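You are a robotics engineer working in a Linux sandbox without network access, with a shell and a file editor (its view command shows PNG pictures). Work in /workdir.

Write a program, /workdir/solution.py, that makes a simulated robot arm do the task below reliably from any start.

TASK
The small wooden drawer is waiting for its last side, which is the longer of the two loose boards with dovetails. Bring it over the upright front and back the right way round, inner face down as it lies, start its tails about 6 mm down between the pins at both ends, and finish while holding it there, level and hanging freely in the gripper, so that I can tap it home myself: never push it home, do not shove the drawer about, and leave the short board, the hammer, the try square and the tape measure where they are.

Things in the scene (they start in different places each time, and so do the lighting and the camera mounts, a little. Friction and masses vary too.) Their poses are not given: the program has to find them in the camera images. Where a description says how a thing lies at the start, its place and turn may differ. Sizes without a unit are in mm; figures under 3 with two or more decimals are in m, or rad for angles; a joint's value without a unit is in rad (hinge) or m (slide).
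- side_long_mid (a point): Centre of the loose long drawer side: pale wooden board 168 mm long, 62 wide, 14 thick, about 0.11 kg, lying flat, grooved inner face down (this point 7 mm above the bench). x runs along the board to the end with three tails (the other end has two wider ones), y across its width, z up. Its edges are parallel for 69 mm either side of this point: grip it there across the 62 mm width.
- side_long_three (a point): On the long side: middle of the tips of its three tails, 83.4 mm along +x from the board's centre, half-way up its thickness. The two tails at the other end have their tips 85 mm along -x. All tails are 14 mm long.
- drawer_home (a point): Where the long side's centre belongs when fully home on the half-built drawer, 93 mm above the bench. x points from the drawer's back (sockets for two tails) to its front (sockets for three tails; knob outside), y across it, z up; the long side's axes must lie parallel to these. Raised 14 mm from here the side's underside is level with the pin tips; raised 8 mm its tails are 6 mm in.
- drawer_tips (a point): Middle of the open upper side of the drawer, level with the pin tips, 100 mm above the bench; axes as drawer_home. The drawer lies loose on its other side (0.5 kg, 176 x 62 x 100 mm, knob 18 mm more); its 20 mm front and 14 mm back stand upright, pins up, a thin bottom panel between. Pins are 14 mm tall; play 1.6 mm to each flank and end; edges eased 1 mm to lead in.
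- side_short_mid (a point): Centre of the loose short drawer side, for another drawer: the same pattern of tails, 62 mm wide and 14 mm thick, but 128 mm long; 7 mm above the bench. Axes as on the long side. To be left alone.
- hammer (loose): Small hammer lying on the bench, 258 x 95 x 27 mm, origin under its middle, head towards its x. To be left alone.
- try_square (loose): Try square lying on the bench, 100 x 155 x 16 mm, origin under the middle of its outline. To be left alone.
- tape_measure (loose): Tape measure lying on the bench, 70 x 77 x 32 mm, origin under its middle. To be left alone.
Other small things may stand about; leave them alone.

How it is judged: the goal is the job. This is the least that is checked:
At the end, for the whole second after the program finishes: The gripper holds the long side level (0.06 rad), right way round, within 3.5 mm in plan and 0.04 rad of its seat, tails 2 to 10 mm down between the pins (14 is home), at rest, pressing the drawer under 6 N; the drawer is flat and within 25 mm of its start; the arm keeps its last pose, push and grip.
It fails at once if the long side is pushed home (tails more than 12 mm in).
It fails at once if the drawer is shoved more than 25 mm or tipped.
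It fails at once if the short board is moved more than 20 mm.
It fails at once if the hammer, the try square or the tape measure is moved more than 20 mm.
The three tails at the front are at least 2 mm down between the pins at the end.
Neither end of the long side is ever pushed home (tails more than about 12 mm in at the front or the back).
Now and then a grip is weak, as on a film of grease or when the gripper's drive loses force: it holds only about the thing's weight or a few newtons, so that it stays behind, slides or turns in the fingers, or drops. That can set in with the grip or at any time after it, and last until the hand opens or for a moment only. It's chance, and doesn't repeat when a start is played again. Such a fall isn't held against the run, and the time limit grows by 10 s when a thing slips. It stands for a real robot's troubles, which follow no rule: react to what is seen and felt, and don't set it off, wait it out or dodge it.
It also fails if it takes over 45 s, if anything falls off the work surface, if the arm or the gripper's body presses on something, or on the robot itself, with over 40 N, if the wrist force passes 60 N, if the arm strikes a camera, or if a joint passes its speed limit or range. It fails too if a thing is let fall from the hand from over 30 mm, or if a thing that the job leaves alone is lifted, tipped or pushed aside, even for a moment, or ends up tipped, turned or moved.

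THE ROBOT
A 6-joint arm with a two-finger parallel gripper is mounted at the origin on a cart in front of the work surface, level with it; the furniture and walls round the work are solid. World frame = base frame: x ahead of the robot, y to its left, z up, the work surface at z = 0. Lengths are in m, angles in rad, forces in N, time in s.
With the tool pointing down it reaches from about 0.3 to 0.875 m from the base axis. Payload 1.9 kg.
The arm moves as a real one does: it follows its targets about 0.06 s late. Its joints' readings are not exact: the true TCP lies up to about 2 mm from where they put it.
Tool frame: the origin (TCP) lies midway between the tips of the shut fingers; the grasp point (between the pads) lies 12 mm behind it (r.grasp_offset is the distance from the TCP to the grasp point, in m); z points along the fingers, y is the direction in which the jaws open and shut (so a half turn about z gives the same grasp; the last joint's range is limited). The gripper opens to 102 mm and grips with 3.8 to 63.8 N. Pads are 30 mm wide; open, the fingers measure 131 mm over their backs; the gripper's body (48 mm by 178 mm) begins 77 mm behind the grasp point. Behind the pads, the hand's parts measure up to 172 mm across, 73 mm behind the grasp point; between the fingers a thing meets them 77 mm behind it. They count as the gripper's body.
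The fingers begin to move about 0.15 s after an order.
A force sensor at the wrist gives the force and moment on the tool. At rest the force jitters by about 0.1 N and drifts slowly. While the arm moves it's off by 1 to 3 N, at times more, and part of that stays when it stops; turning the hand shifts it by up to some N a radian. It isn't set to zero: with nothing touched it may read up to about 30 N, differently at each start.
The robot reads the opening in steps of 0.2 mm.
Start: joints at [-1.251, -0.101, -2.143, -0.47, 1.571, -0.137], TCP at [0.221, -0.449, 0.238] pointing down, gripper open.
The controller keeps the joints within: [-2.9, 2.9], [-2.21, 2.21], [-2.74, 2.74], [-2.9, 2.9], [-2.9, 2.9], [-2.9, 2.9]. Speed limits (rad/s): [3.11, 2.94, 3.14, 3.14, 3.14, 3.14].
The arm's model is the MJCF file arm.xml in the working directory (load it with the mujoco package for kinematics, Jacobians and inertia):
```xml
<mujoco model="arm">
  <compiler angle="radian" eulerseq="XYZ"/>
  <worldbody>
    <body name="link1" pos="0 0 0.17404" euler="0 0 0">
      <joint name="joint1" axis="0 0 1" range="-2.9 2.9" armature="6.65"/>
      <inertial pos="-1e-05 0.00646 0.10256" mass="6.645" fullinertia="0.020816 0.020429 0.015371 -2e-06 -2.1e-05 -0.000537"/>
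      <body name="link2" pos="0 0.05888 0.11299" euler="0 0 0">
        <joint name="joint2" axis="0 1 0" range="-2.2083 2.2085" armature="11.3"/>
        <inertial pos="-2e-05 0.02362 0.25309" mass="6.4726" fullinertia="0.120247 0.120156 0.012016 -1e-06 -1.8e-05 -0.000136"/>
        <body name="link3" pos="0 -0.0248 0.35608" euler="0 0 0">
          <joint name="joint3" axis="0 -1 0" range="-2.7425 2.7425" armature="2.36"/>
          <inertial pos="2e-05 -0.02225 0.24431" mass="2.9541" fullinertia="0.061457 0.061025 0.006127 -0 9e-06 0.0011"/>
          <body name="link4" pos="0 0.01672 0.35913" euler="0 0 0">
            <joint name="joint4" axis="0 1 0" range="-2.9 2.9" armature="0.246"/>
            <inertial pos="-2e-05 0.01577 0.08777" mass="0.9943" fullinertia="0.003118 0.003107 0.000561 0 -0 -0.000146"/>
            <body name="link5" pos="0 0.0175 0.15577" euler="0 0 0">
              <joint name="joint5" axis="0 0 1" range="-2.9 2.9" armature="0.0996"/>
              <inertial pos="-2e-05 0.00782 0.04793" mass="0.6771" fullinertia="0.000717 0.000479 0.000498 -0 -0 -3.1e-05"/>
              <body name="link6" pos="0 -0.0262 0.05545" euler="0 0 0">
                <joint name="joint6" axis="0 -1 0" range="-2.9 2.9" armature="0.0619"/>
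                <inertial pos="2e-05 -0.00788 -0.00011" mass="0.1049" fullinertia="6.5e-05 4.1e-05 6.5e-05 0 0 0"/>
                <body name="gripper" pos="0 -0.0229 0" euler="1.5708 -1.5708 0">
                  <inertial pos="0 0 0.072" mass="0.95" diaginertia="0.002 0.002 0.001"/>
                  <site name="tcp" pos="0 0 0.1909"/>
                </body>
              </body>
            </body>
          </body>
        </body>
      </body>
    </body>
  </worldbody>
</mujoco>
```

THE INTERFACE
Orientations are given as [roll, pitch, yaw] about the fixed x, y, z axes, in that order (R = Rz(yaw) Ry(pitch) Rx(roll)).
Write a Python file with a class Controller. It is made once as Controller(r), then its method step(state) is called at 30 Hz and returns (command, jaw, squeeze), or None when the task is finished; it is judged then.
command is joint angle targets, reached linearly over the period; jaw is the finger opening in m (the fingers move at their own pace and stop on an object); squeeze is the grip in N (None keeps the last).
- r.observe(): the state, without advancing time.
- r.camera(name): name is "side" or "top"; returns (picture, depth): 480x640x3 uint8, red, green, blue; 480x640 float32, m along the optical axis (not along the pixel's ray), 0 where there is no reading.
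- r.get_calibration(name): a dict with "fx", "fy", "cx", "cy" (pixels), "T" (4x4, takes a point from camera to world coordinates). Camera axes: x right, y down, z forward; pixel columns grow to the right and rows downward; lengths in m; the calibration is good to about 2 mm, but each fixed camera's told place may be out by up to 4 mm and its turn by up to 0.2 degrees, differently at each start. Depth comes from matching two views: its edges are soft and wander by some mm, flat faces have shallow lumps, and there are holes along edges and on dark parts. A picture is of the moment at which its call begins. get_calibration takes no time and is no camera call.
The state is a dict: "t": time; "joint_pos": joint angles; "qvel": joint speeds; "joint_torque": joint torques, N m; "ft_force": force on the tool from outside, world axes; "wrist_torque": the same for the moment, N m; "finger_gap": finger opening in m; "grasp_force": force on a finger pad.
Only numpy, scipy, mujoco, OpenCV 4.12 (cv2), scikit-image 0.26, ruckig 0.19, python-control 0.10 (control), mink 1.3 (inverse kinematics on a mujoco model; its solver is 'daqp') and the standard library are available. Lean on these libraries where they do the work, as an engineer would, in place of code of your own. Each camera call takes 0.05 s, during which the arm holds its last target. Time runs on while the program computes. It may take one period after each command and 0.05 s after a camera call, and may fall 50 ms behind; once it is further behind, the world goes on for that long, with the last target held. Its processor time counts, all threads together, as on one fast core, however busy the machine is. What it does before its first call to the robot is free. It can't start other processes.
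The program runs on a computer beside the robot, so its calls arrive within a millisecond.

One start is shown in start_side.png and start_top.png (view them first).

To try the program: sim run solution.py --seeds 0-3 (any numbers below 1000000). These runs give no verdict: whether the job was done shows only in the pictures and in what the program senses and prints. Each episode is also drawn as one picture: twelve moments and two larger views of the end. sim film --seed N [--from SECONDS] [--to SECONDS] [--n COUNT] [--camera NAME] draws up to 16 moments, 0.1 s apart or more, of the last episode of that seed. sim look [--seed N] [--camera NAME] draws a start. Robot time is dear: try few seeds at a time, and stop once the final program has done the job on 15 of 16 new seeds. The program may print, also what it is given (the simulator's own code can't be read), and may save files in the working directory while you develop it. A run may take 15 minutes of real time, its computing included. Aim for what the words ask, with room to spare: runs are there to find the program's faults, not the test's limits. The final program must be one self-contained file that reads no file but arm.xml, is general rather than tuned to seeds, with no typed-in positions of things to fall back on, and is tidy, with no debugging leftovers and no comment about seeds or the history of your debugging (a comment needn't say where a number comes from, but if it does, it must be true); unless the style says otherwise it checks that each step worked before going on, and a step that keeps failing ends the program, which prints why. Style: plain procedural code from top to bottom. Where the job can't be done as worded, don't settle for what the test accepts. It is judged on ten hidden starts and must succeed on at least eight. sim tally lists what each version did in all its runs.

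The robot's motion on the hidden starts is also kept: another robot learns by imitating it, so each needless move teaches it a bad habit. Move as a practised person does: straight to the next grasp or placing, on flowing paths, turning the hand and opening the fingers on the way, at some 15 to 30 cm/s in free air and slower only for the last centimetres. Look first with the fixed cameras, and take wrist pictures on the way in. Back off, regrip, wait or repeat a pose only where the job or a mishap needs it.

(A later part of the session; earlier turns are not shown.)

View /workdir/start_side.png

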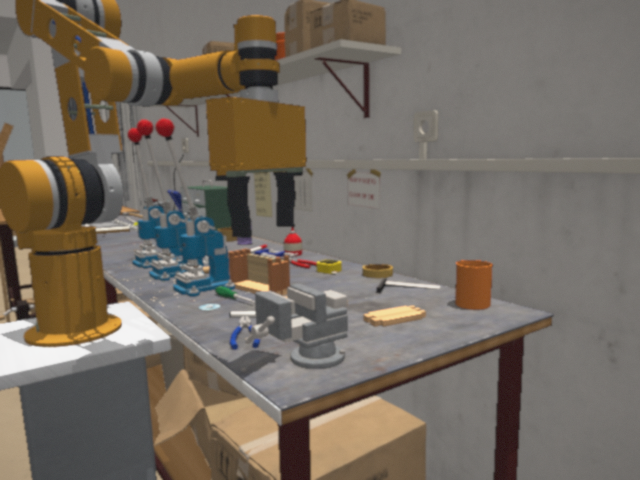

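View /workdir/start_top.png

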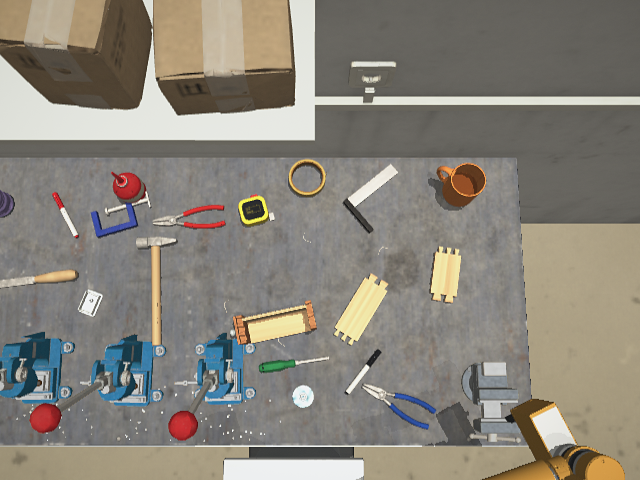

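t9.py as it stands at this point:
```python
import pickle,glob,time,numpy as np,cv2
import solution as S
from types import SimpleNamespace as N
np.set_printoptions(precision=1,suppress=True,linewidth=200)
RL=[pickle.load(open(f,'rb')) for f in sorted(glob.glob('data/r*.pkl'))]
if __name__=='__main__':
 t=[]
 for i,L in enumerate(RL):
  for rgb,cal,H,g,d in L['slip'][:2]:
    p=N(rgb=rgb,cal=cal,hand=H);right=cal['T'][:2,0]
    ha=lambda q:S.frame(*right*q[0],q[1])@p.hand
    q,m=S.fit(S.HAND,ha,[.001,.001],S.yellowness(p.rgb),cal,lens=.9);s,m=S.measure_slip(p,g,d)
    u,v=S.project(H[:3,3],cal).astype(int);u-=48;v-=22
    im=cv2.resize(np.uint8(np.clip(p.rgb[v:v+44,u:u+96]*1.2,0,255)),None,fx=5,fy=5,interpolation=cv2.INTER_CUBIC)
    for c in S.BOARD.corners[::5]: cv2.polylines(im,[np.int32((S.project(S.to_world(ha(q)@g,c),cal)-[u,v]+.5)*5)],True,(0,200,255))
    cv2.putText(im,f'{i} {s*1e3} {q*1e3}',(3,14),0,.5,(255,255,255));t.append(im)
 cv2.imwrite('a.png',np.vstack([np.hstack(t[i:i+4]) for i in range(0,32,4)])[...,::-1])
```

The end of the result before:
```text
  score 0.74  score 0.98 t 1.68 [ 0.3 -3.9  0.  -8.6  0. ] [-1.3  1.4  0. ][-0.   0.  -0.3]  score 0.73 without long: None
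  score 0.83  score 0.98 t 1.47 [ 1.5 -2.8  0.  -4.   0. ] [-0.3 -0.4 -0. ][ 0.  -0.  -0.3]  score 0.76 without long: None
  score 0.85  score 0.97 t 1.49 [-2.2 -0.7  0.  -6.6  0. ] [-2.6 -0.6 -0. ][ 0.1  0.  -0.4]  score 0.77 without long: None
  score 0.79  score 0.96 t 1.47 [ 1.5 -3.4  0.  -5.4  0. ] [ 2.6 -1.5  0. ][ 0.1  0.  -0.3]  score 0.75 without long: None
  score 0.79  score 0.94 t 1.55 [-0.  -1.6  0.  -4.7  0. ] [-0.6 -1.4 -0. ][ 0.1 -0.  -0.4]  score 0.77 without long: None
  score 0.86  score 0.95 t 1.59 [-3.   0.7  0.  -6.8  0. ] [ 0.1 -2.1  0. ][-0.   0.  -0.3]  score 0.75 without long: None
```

```bash
cd /workdir; rm data/r*; (cat solution.py; echo PROBE=1; cat dev_tail.py) > dev.py; sim run dev.py --seeds 4,5,9,10,11,14,16,17,18,19,20,21 | grep -v -e drawn -e printed
```

```text
seed 4: ran (16.05 s, 0.33 s of it while the program computed)
  peaks (forces smoothed over 0.04 s; joint_speed as a share of its limit): {'wrist_N': 2.24, 'joint_speed': 0.43}
    skew [-2.9  0.5 -4. ]
    board [ 608.4 -266.1    7.   508.4   -0. ] drawer [ 537.8  140.6    0.  3029.5   -0. ] along 0 jaw 0.08600000000000001
    skew [-2.1 -0.5 -8.3]
    skew [  0.9  -0.2 -10.8]
    slip [ 0.2 -7.9] grip [0. 0. 4.]
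    slip [-0.1  5.2] grip [0. 0. 4.]
    the tails are started and the long side hangs in the gripper
    done at 9.55 err [-0.   0.1  0.   0.2 -0. ]
    PLAY +x -x +y -y [1.5 1.4 2.  0.9] handyaw -0.1
seed 5: ran (15.15 s, 0.33 s of it while the program computed)
  peaks (forces smoothed over 0.04 s; joint_speed as a share of its limit): {'wrist_N': 2.5, 'joint_speed': 0.31}
    skew [-0.1 -1.5 -5.4]
    board [  480.3  -300.2     7.  -1455.1    -0. ] drawer [636.8   9.7   0.  723.6  -0. ] along 0 jaw 0.08600000000000001
    skew [  0.9  -1.8 -11.8]
    skew [ 2.2 -2.1 -8.3]
    slip [ 1.7 28.7] grip [-0.8  0.   3.8]
    slip [ 2.4 44.7] grip [-0.8  0.   3.8]
    the tails are started and the long side hangs in the gripper
    done at 8.6167 err [ 0.  -0.   0.  -0.2  0. ]
    PLAY +x -x +y -y [1.9 1.2 1.3 1.8] handyaw 0.73
seed 9: ran (15.45 s, 0.37 s of it while the program computed)
  peaks (forces smoothed over 0.04 s; joint_speed as a share of its limit): {'wrist_N': 2.54, 'joint_speed': 0.44}
    skew [ 3.2 -0.5 -7.7]
    board [  559.8  -141.5     7.  -1596.4    -0. ] drawer [602.1  79.5   0.  764.4  -0. ] along 0 jaw 0.08600000000000001
    skew [  5.6  -0.  -11.1]
    skew [ 6.6  0.5 -6.6]
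    slip [ 1.1 -6.3] grip [0.2 0.  3.8]
    slip [ -1.2 -49.9] grip [0.2 0.  3.8]
    the tails are started and the long side hangs in the gripper
    done at 8.9833 err [ 0. -0.  0.  0.  0.]
    PLAY +x -x +y -y [2.5 0.5 1.  1.7] handyaw 0.77
seed 10: ran (14.7 s, 0.38 s of it while the program computed)
  peaks (forces smoothed over 0.04 s; joint_speed as a share of its limit): {'wrist_N': 2.03, 'joint_speed': 0.45}
    skew [-0.8 -5.3 -7.2]
    board [ 472.1 -275.     7.   872.9   -0. ] drawer [521.2 -84.5   0.  489.8  -0. ] along 0 jaw 0.08600000000000001
    skew [ 0.2 -5.  -4.6]
    skew [ 1.3 -4.7 -6.9]
    slip [-2.1 17.6] grip [0.7 0.  3.8]
    slip [-2.9  6.1] grip [0.7 0.  3.8]
    the tails are started and the long side hangs in the gripper
    done at 7.9667 err [ 0.  -0.   0.1  0.1  0.1]
    PLAY +x -x +y -y [0.8 2.3 2.4 0.5] handyaw -2.64
seed 11: ran (15.79 s, 0.34 s of it while the program computed)
  peaks (forces smoothed over 0.04 s; joint_speed as a share of its limit): {'wrist_N': 2.25, 'joint_speed': 0.6}
    skew [-2.8 -3.  -7.1]
    board [  493.2  -266.      7.  -2897.3    -0. ] drawer [591.4  11.5   0.  605.8  -0. ] along 0 jaw 0.08600000000000001
    skew [-1.7 -2.3 -4.8]
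    skew [-0.9 -1.6 -4.4]
    slip [-0.5  5.1] grip [-1.2  0.   3.8]
    slip [ 0.2 20.8] grip [-1.2  0.   3.8]
    the tails are started and the long side hangs in the gripper
    done at 8.9917 err [ 0. -0.  0. -0. -0.]
    PLAY +x -x +y -y [1.  2.2 1.9 1.4] handyaw -2.53
seed 14: ran (15.74 s, 0.33 s of it while the program computed)
  peaks (forces smoothed over 0.04 s; joint_speed as a share of its limit): {'wrist_N': 1.85, 'joint_speed': 0.34}
    skew [-0.8  1.   2.7]
    board [  654.   -157.1     7.  -3031.1    -0. ] drawer [ 640.6  122.6    0.  2536.4   -0. ] along 0 jaw 0.08600000000000001
    skew [ 0.2  3.7 -4.7]
    skew [ 0.5  4.7 -4.1]
    slip [-1.8  6.1] grip [-1.3  0.   4. ]
    slip [-4.2 15.4] grip [-1.3  0.   4. ]
    the tails are started and the long side hangs in the gripper
    done at 8.875 err [ 0. -0.  0. -0.  0.]
    PLAY +x -x +y -y [1.5 1.7 2.5 0.7] handyaw -0.6
seed 16: ran (15.39 s, 0.51 s of it while the program computed)
  peaks (forces smoothed over 0.04 s; joint_speed as a share of its limit): {'wrist_N': 2.13, 'joint_speed': 0.38}
    skew [-3.  -2.9 -5.2]
    board [ 546.3 -323.6    7.  2178.    -0. ] drawer [  517.8   -67.6     0.  -2187.     -0. ] along 0 jaw 0.08600000000000001
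    skew [-1.7 -2.1 -7. ]
    skew [-1.  -1.3 -5.7]
    slip [ 2.8 -1.1] grip [-0.5  0.   4. ]
    slip [-3.2 71.8] grip [-0.5  0.   4.6]
    the tails are started and the long side hangs in the gripper
    done at 8.625 err [ 0. -0.  0. -0.  0.]
    PLAY +x -x +y -y [1.2 1.7 1.2 1.9] handyaw 0.96
seed 17: ran (17.6 s, 0.48 s of it while the program computed)
  peaks (forces smoothed over 0.04 s; joint_speed as a share of its limit): {'wrist_N': 2.45, 'joint_speed': 0.44}
    skew [-4.2 -1.  -7.2]
    board [ 511.3 -279.2    7.   790.4   -0. ] drawer [  575.5    45.9     0.  -2893.7    -0. ] along 0 jaw 0.08600000000000001
    skew [-3.2 -0.5 -7.2]
    skew [-1.5  0.1 -8.2]
    slip [-2.1  9.6] grip [0.9 0.  3.8]
    slip [-2.3 30.8] grip [0.9 0.  3.8]
    the tails are started and the long side hangs in the gripper
    done at 9.1333 err [ 0. -0.  0.  0. -0.]
    PLAY +x -x +y -y [2.1 1.1 2.7 5.3] handyaw 0.26
seed 18: ran (18.17 s, 0.42 s of it while the program computed)
  peaks (forces smoothed over 0.04 s; joint_speed as a share of its limit): {'wrist_N': 2.5, 'joint_speed': 0.64}
    skew [ 1.9 -0.2 -4.9]
    board [ 561.1 -130.5    7.  -481.5   -0. ] drawer [  628.4    20.7     0.  -2683.     -0. ] along 0 jaw 0.08600000000000001
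    skew [ 2.5 -0.2 -5.8]
    skew [ 2.9 -0.3 -2.3]
    slip [-1.4 -4.5] grip [-0.9  0.   3.9]
    slip [ -2.2 -32.5] grip [-0.9  0.   3.9]
    the tails are started and the long side hangs in the gripper
    done at 8.9667 err [ 0.   0.   0.  -0.   0.2]
    PLAY +x -x +y -y [5.2 5.2 1.8 1. ] handyaw -2.68
seed 19: ran (29.22 s, 0.51 s of it while the program computed)
  peaks (forces smoothed over 0.04 s; joint_speed as a share of its limit): {'wrist_N': 12.62, 'joint_speed': 0.28}
    skew [ 1.1  0.3 -2.8]
    board [ 527.  -172.6    7.  -192.4   -0. ] drawer [538.5  75.9   0.  -30.8  -0. ] along 0 jaw 0.08600000000000001
    skew [ 1.5  1.3 -4.9]
    skew [ 1.9  1.6 -4.7]
    slip [-1.4 -1.7] grip [-0.5  0.   3.8]
    slip [ -2.2 -27. ] grip [-0.5  0.   3.8]
    the board is not hanging free; lifting it for another look
    slip [-1.2 -0.8] grip [-0.5  0.   3.8]
    9.2 s: the grip has gone weak
    board [ 528.8 -171.9    7.  -193.3   -0. ] drawer [538.5  75.8   0.  -30.7  -0. ] along 0 jaw 0.08600000000000001
    skew [ 1.5  1.3 -4.9]
    skew [ 1.9  1.7 -5.1]
    slip [-1.2 -2.3] grip [0.  0.  3.8]
    slip [ -2.1 -26.9] grip [0.  0.  3.8]
    the tails are started and the long side hangs in the gripper
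    done at 22.2917 err [ 0.  -0.   0.  -0.1  0. ]
    PLAY +x -x +y -y [1.5 1.7 2.1 1.3] handyaw -0.03
seed 20: ran (15.96 s, 0.41 s of it while the program computed)
  peaks (forces smoothed over 0.04 s; joint_speed as a share of its limit): {'wrist_N': 2.3, 'joint_speed': 0.53}
    skew [-0.3 -4.8 -4.7]
    board [ 502.8 -296.     7.   863.1   -0. ] drawer [  561.2    91.7     0.  -1326.6    -0. ] along 0 jaw 0.08600000000000001
    skew [ 1.4 -3.3 -5.7]
    skew [ 2.2 -0.9 -6.2]
    slip [-1.9 -5.3] grip [-2.1  0.   3.8]
    slip [ -1.7 -17.5] grip [-2.1  0.   3.8]
    the tails are started and the long side hangs in the gripper
    done at 9.225 err [0.  0.  0.  0.1 0. ]
    PLAY +x -x +y -y [1.7 1.4 1.7 1.4] handyaw -1.32
seed 21: ran (15.15 s, 0.43 s of it while the program computed)
  peaks (forces smoothed over 0.04 s; joint_speed as a share of its limit): {'wrist_N': 2.21, 'joint_speed': 0.22}
    skew [-1.2 -3.8 -4.9]
    board [ 607.6 -210.9    7.   163.2   -0. ] drawer [536.1 -33.5   0.  692.4  -0. ] along 0 jaw 0.08600000000000001
    skew [ 1.4 -2.1 -7.1]
    skew [ 2.2 -0.9 -6. ]
    slip [-0.2  7.9] grip [-2.9  0.   3.9]
    slip [ -0.8 -23.6] grip [-2.9  0.   3.9]
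    the tails are started and the long side hangs in the gripper
    done at 8.5167 err [ 0. -0.  0.  0.  0.]
    PLAY +x -x +y -y [2.1 1.  0.9 1.9] handyaw 0.7
12 run
```

```bash
cd /workdir; cat > t12.py <<'E'
from t9 import *
L=max(RL,key=lambda L:len(L['ticks']))
for j,(s,p,a,pr) in enumerate(L['ticks']):
    if 3<s['t']<15.5 and (j%5==0 or s['t']>12.2 and s['t']<13.4):print(round(s['t'],2),p[:3]*1e3,round(a[2]*1e3,1),s['ft_force'],round(s['finger_gap']*1e3,1),round(s['grasp_force'],1))
E
python t12.py; ls -t pics | grep _19 | head -1 | xargs -I{} cp pics/{} a.png
```

View /workdir/a.png

```text
3.06 [ 526.  -172.9   12.5] 15.5 [-2.7 -6.4  6.2] 86.1 0.0
3.23 [ 526.  -172.9    6.3] 8.7 [-3.8 -4.7  6.7] 86.1 0.0
3.39 [ 526.  -172.9    3.4] 2.8 [-3.3 -5.9  6. ] 86.1 0.0
3.56 [ 526.  -172.9    3. ] 2.8 [-3.2 -6.   6.4] 86.1 0.0
3.77 [ 526.  -172.9    3. ] 3.1 [-3.3 -5.6  6.4] 75.8 0.0
3.94 [ 526.  -172.9    3.6] 3.2 [-3.5 -5.6  4.8] 61.8 40.0
4.11 [ 526.  -172.9   13.6] 7.0 [-3.1 -6.6  3. ] 61.8 40.0
4.28 [ 526.  -172.9   44. ] 29.3 [-4.  -6.1  3.6] 61.8 40.0
4.44 [ 526.1 -170.2   88.3] 72.1 [-4.3 -4.4  7.1] 61.8 40.0
4.61 [ 527.1 -147.7  128. ] 118.9 [-2.5 -4.8  5.9] 61.8 40.0
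4.78 [ 529.2 -104.4  142.6] 146.6 [-1.3 -6.2  4.9] 61.8 40.0
4.94 [531.3 -58.2 139.9] 144.6 [-3.6 -7.7  3.6] 61.8 40.0
5.11 [533.5 -12.  135.8] 138.9 [-4.7 -6.7  4.9] 61.8 40.0
5.28 [535.4  29.3 132.2] 134.3 [-4.  -5.8  6.3] 61.8 40.0
5.44 [536.8  57.5 129.7] 131.0 [-3.5 -5.3  4.7] 61.8 40.0
5.61 [537.4  72.  128.4] 129.1 [-4.3 -5.5  3.8] 61.8 40.0
5.78 [537.6  74.5 128.2] 128.2 [-3.4 -6.1  4.7] 61.8 40.0
6.04 [537.6  74.5 128.1] 128.4 [-3.5 -6.4  4.8] 61.9 14.1
6.21 [537.5  74.5 127.1] 128.1 [-3.6 -6.2  4.8] 61.9 12.8
6.38 [537.4  74.4 123. ] 125.8 [-2.8 -6.8  5.4] 61.9 12.8
6.54 [537.3  74.3 116.8] 119.0 [-4.3 -5.3  5.9] 61.9 12.8
6.71 [537.2  74.2 111. ] 112.3 [-2.7 -5.7  4.5] 61.9 12.8
6.88 [537.2  74.2 107.4] 107.8 [-3.6 -5.2  4.6] 61.9 12.8
7.04 [537.2  74.2 105.4] 106.1 [-2.9 -6.2  4.7] 61.9 12.8
7.21 [537.2  74.2 103.4] 104.2 [-3.3 -5.7  4.8] 61.9 12.8
7.38 [537.2  74.2 101.3] 101.8 [-3.3 -6.   5.4] 61.9 12.8
7.54 [537.2  74.2  99.4] 99.9 [-3.3 -6.4  5.2] 61.9 12.8
7.71 [537.2  74.2  97.8] 98.1 [-3.2 -6.1  4.8] 61.9 12.8
7.88 [537.2  74.2  97.2] 97.2 [-3.4 -6.3  4.9] 61.9 12.8
8.04 [537.2  74.2  97.2] 97.2 [-3.5 -6.3  5. ] 61.9 12.8
8.26 [537.2  74.2  97.2] 97.2 [-3.4 -6.3  5. ] 61.9 12.8
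8.43 [537.2  74.2  98. ] 97.2 [-3.6 -6.2  4.7] 61.9 12.8
8.59 [537.2  74.2 103.7] 99.4 [-3.3 -6.4  4.8] 61.9 12.8
8.76 [537.2  74.2 113.7] 110.1 [-3.1 -7.   5.2] 61.9 12.8
8.93 [537.2  74.2 123.3] 121.6 [-3.6 -6.2  4.3] 61.9 12.8
9.09 [537.2  74.2 127.7] 128.0 [-3.6 -6.6  4.6] 61.9 12.8
9.31 [537.2  74.2 128.2] 128.3 [-3.5 -6.1  4.6] 61.9 12.8
9.47 [537.2  74.2 128.2] 128.3 [-3.4 -6.1  4.6] 61.9 12.8
9.64 [537.2  74.1 132.6] 128.4 [-2.9 -5.8  4. ] 61.9 12.8
9.81 [537.   69.3 153.7] 141.8 [-4.5 -6.   5.2] 61.8 40.0
9.97 [535.6  38.3 177.4] 172.9 [-4.1 -4.5  4.2] 61.8 40.0
10.14 [533.5  -7.7 180. ] 185.1 [-7.1 -7.6  7.1] 61.8 40.0
10.31 [531.4 -54.  180. ] 182.1 [-4.6 -7.1  5. ] 61.8 40.0
10.47 [ 529.3 -100.3  180. ] 181.5 [-4.5 -6.1  4.8] 61.8 40.0
10.64 [ 527.2 -145.8  173.6] 180.5 [-4.1 -5.1  6.5] 61.8 40.0
10.81 [ 526.  -171.5  137.1] 158.4 [-4.1 -4.7  5.5] 61.8 40.0
10.97 [ 526.  -172.9   92.7] 108.4 [-3.8 -7.8  3.6] 61.8 40.0
11.14 [ 526.  -172.9   59.6] 68.5 [-2.9 -5.9  5. ] 61.8 40.0
11.31 [ 526.  -172.9   40.3] 44.4 [-2.  -4.6  4.7] 61.8 40.0
11.47 [ 526.  -172.9   31.5] 34.0 [-3.2 -6.1  4.7] 61.8 40.0
11.64 [ 526.  -172.9   24.1] 27.9 [-2.8 -6.   5. ] 61.8 40.0
11.81 [ 526.  -172.9   16.7] 19.3 [-2.8 -6.2  4.8] 61.8 40.0
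11.97 [ 526.  -172.9    9.6] 11.7 [-4.3 -6.1  4.5] 61.8 40.0
12.14 [ 526.  -172.9    4.6] 5.5 [-4.2 -5.5  8.1] 61.8 40.0
12.21 [ 526.  -172.9    3.7] 5.4 [-7.1 -5.4 18.6] 61.8 40.0
12.24 [ 527.1 -173.3    5.4] 5.4 [-6.5 -5.2 18.6] 61.8 40.0
12.28 [ 527.1 -173.3    5.4] 5.4 [-4.1 -5.7  8.6] 61.8 40.0
12.31 [ 527.1 -173.3    5.4] 5.5 [-3.3 -5.7  5.4] 61.8 40.0
12.34 [ 527.1 -173.3    5.4] 5.5 [-3.2 -5.9  4.9] 61.8 40.0
12.38 [ 527.1 -173.3    5.4] 5.5 [-3.2 -5.4  5.7] 62.9 0.0
12.41 [ 527.1 -173.3    5.4] 5.6 [-3.2 -5.6  5.9] 68.2 0.0
12.44 [ 527.1 -173.3    5.4] 5.6 [-3.  -5.7  6.2] 75.8 0.0
12.47 [ 527.1 -173.3    5.4] 5.6 [-3.1 -5.9  6.1] 80.9 0.0
12.51 [ 527.1 -173.3    5.4] 5.6 [-3.  -5.9  5.9] 83.4 0.0
12.54 [ 527.1 -173.3    5.5] 5.6 [-2.9 -6.   6. ] 84.7 0.0
12.57 [ 527.1 -173.3    5.9] 5.7 [-3.  -5.9  5.9] 85.3 0.0
12.61 [ 527.1 -173.3    6.7] 5.8 [-3.1 -5.9  5.6] 85.7 0.0
12.64 [ 527.1 -173.3    8. ] 6.0 [-3.1 -5.7  5.3] 85.9 0.0
12.68 [ 527.1 -173.3    9.9] 6.6 [-3.2 -6.5  5.3] 85.9 0.0
12.71 [ 527.1 -173.3   12.6] 7.6 [-3.2 -6.4  5.5] 85.9 0.0
12.74 [ 527.1 -173.3   16.2] 9.3 [-3.6 -6.4  4.7] 86.1 0.0
12.78 [ 527.1 -173.3   20.6] 11.8 [-3.4 -6.   4.4] 86.1 0.0
12.81 [ 527.1 -173.3   26. ] 15.4 [-1.7 -5.5  4.2] 86.1 0.0
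12.84 [ 527.1 -173.3   32.2] 20.0 [-2.2 -6.1  4. ] 86.1 0.0
12.88 [ 527.1 -173.3   39.3] 25.5 [-2.3 -8.5  4.5] 86.1 0.0
12.91 [ 527.1 -173.3   47.1] 32.1 [-2.5 -5.7  3.8] 86.1 0.0
12.94 [ 527.1 -173.3   55.4] 39.5 [-2.3 -5.8  4.7] 86.1 0.0
12.97 [ 527.1 -173.3   64.2] 47.8 [-2.6 -6.5  4.7] 86.1 0.0
13.01 [ 527.1 -173.3   73.3] 56.7 [-3.9 -9.2  5.6] 86.1 0.0
13.04 [ 527.1 -173.3   82.6] 65.9 [-4.1 -4.9  5.1] 86.1 0.0
13.07 [ 527.1 -173.3   92. ] 75.4 [-2.  -4.4  5. ] 86.1 0.0
13.11 [ 527.1 -173.3  101.4] 85.3 [-3.4 -4.8  2.8] 86.1 0.0
13.14 [ 527.1 -173.3  110.8] 95.3 [-1.8 -3.3  3.6] 86.1 0.0
13.18 [ 527.1 -173.3  120.2] 105.2 [-0.5 -3.7  5.2] 86.1 0.0
13.21 [ 527.1 -173.3  129.6] 114.9 [-2.4 -4.9  7.2] 86.1 0.0
13.24 [ 527.1 -173.3  139. ] 124.6 [-3.8 -5.5  7.1] 86.1 0.0
13.28 [ 527.1 -173.3  148.4] 134.1 [-4.9 -5.7  5.5] 86.1 0.0
13.31 [ 526.9 -173.5  157.7] 143.4 [-4.5 -4.5  4.1] 86.1 0.0
13.34 [ 526.3 -174.   167.1] 152.8 [-4.7 -4.1  5.5] 86.1 0.0
13.38 [ 525.2 -175.   176.3] 162.1 [-3.7 -4.4  6.3] 86.1 0.0
13.47 [ 518.  -181.4  202.6] 189.4 [-1.1 -4.6  6.6] 86.1 0.0
13.64 [ 492.2 -204.6  231.3] 227.2 [-3.1 -5.8  7.8] 86.1 0.0
13.81 [ 459.  -234.3  237.7] 241.3 [-2.7 -6.5  4.6] 86.1 0.0
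13.97 [ 425.3 -264.6  237.7] 239.4 [-2.8 -5.1  4.7] 86.1 0.0
14.14 [ 392.  -294.4  237.7] 239.2 [-3.  -5.1  5.9] 86.1 0.0
14.31 [ 365.2 -318.4  237.7] 239.4 [-2.8 -6.   6.2] 86.1 0.0
14.47 [ 348.5 -333.4  237.7] 239.2 [-3.3 -5.8  6.4] 86.1 0.0
14.64 [ 341.8 -339.4  237.7] 238.3 [-3.6 -6.   5.8] 86.1 0.0
14.99 [ 341.5 -339.6  237.7] 238.1 [-2.8 -5.7  6. ] 86.1 0.0
15.16 [ 346.5 -335.2  236.4] 237.0 [-3.3 -5.6  5.6] 86.1 0.0
15.32 [ 365.4 -318.3  231.5] 233.8 [-3.7 -8.   5.7] 86.1 0.0
15.49 [ 396.1 -290.8  223.6] 226.0 [-1.1 -4.5  6. ] 86.1 0.0
```

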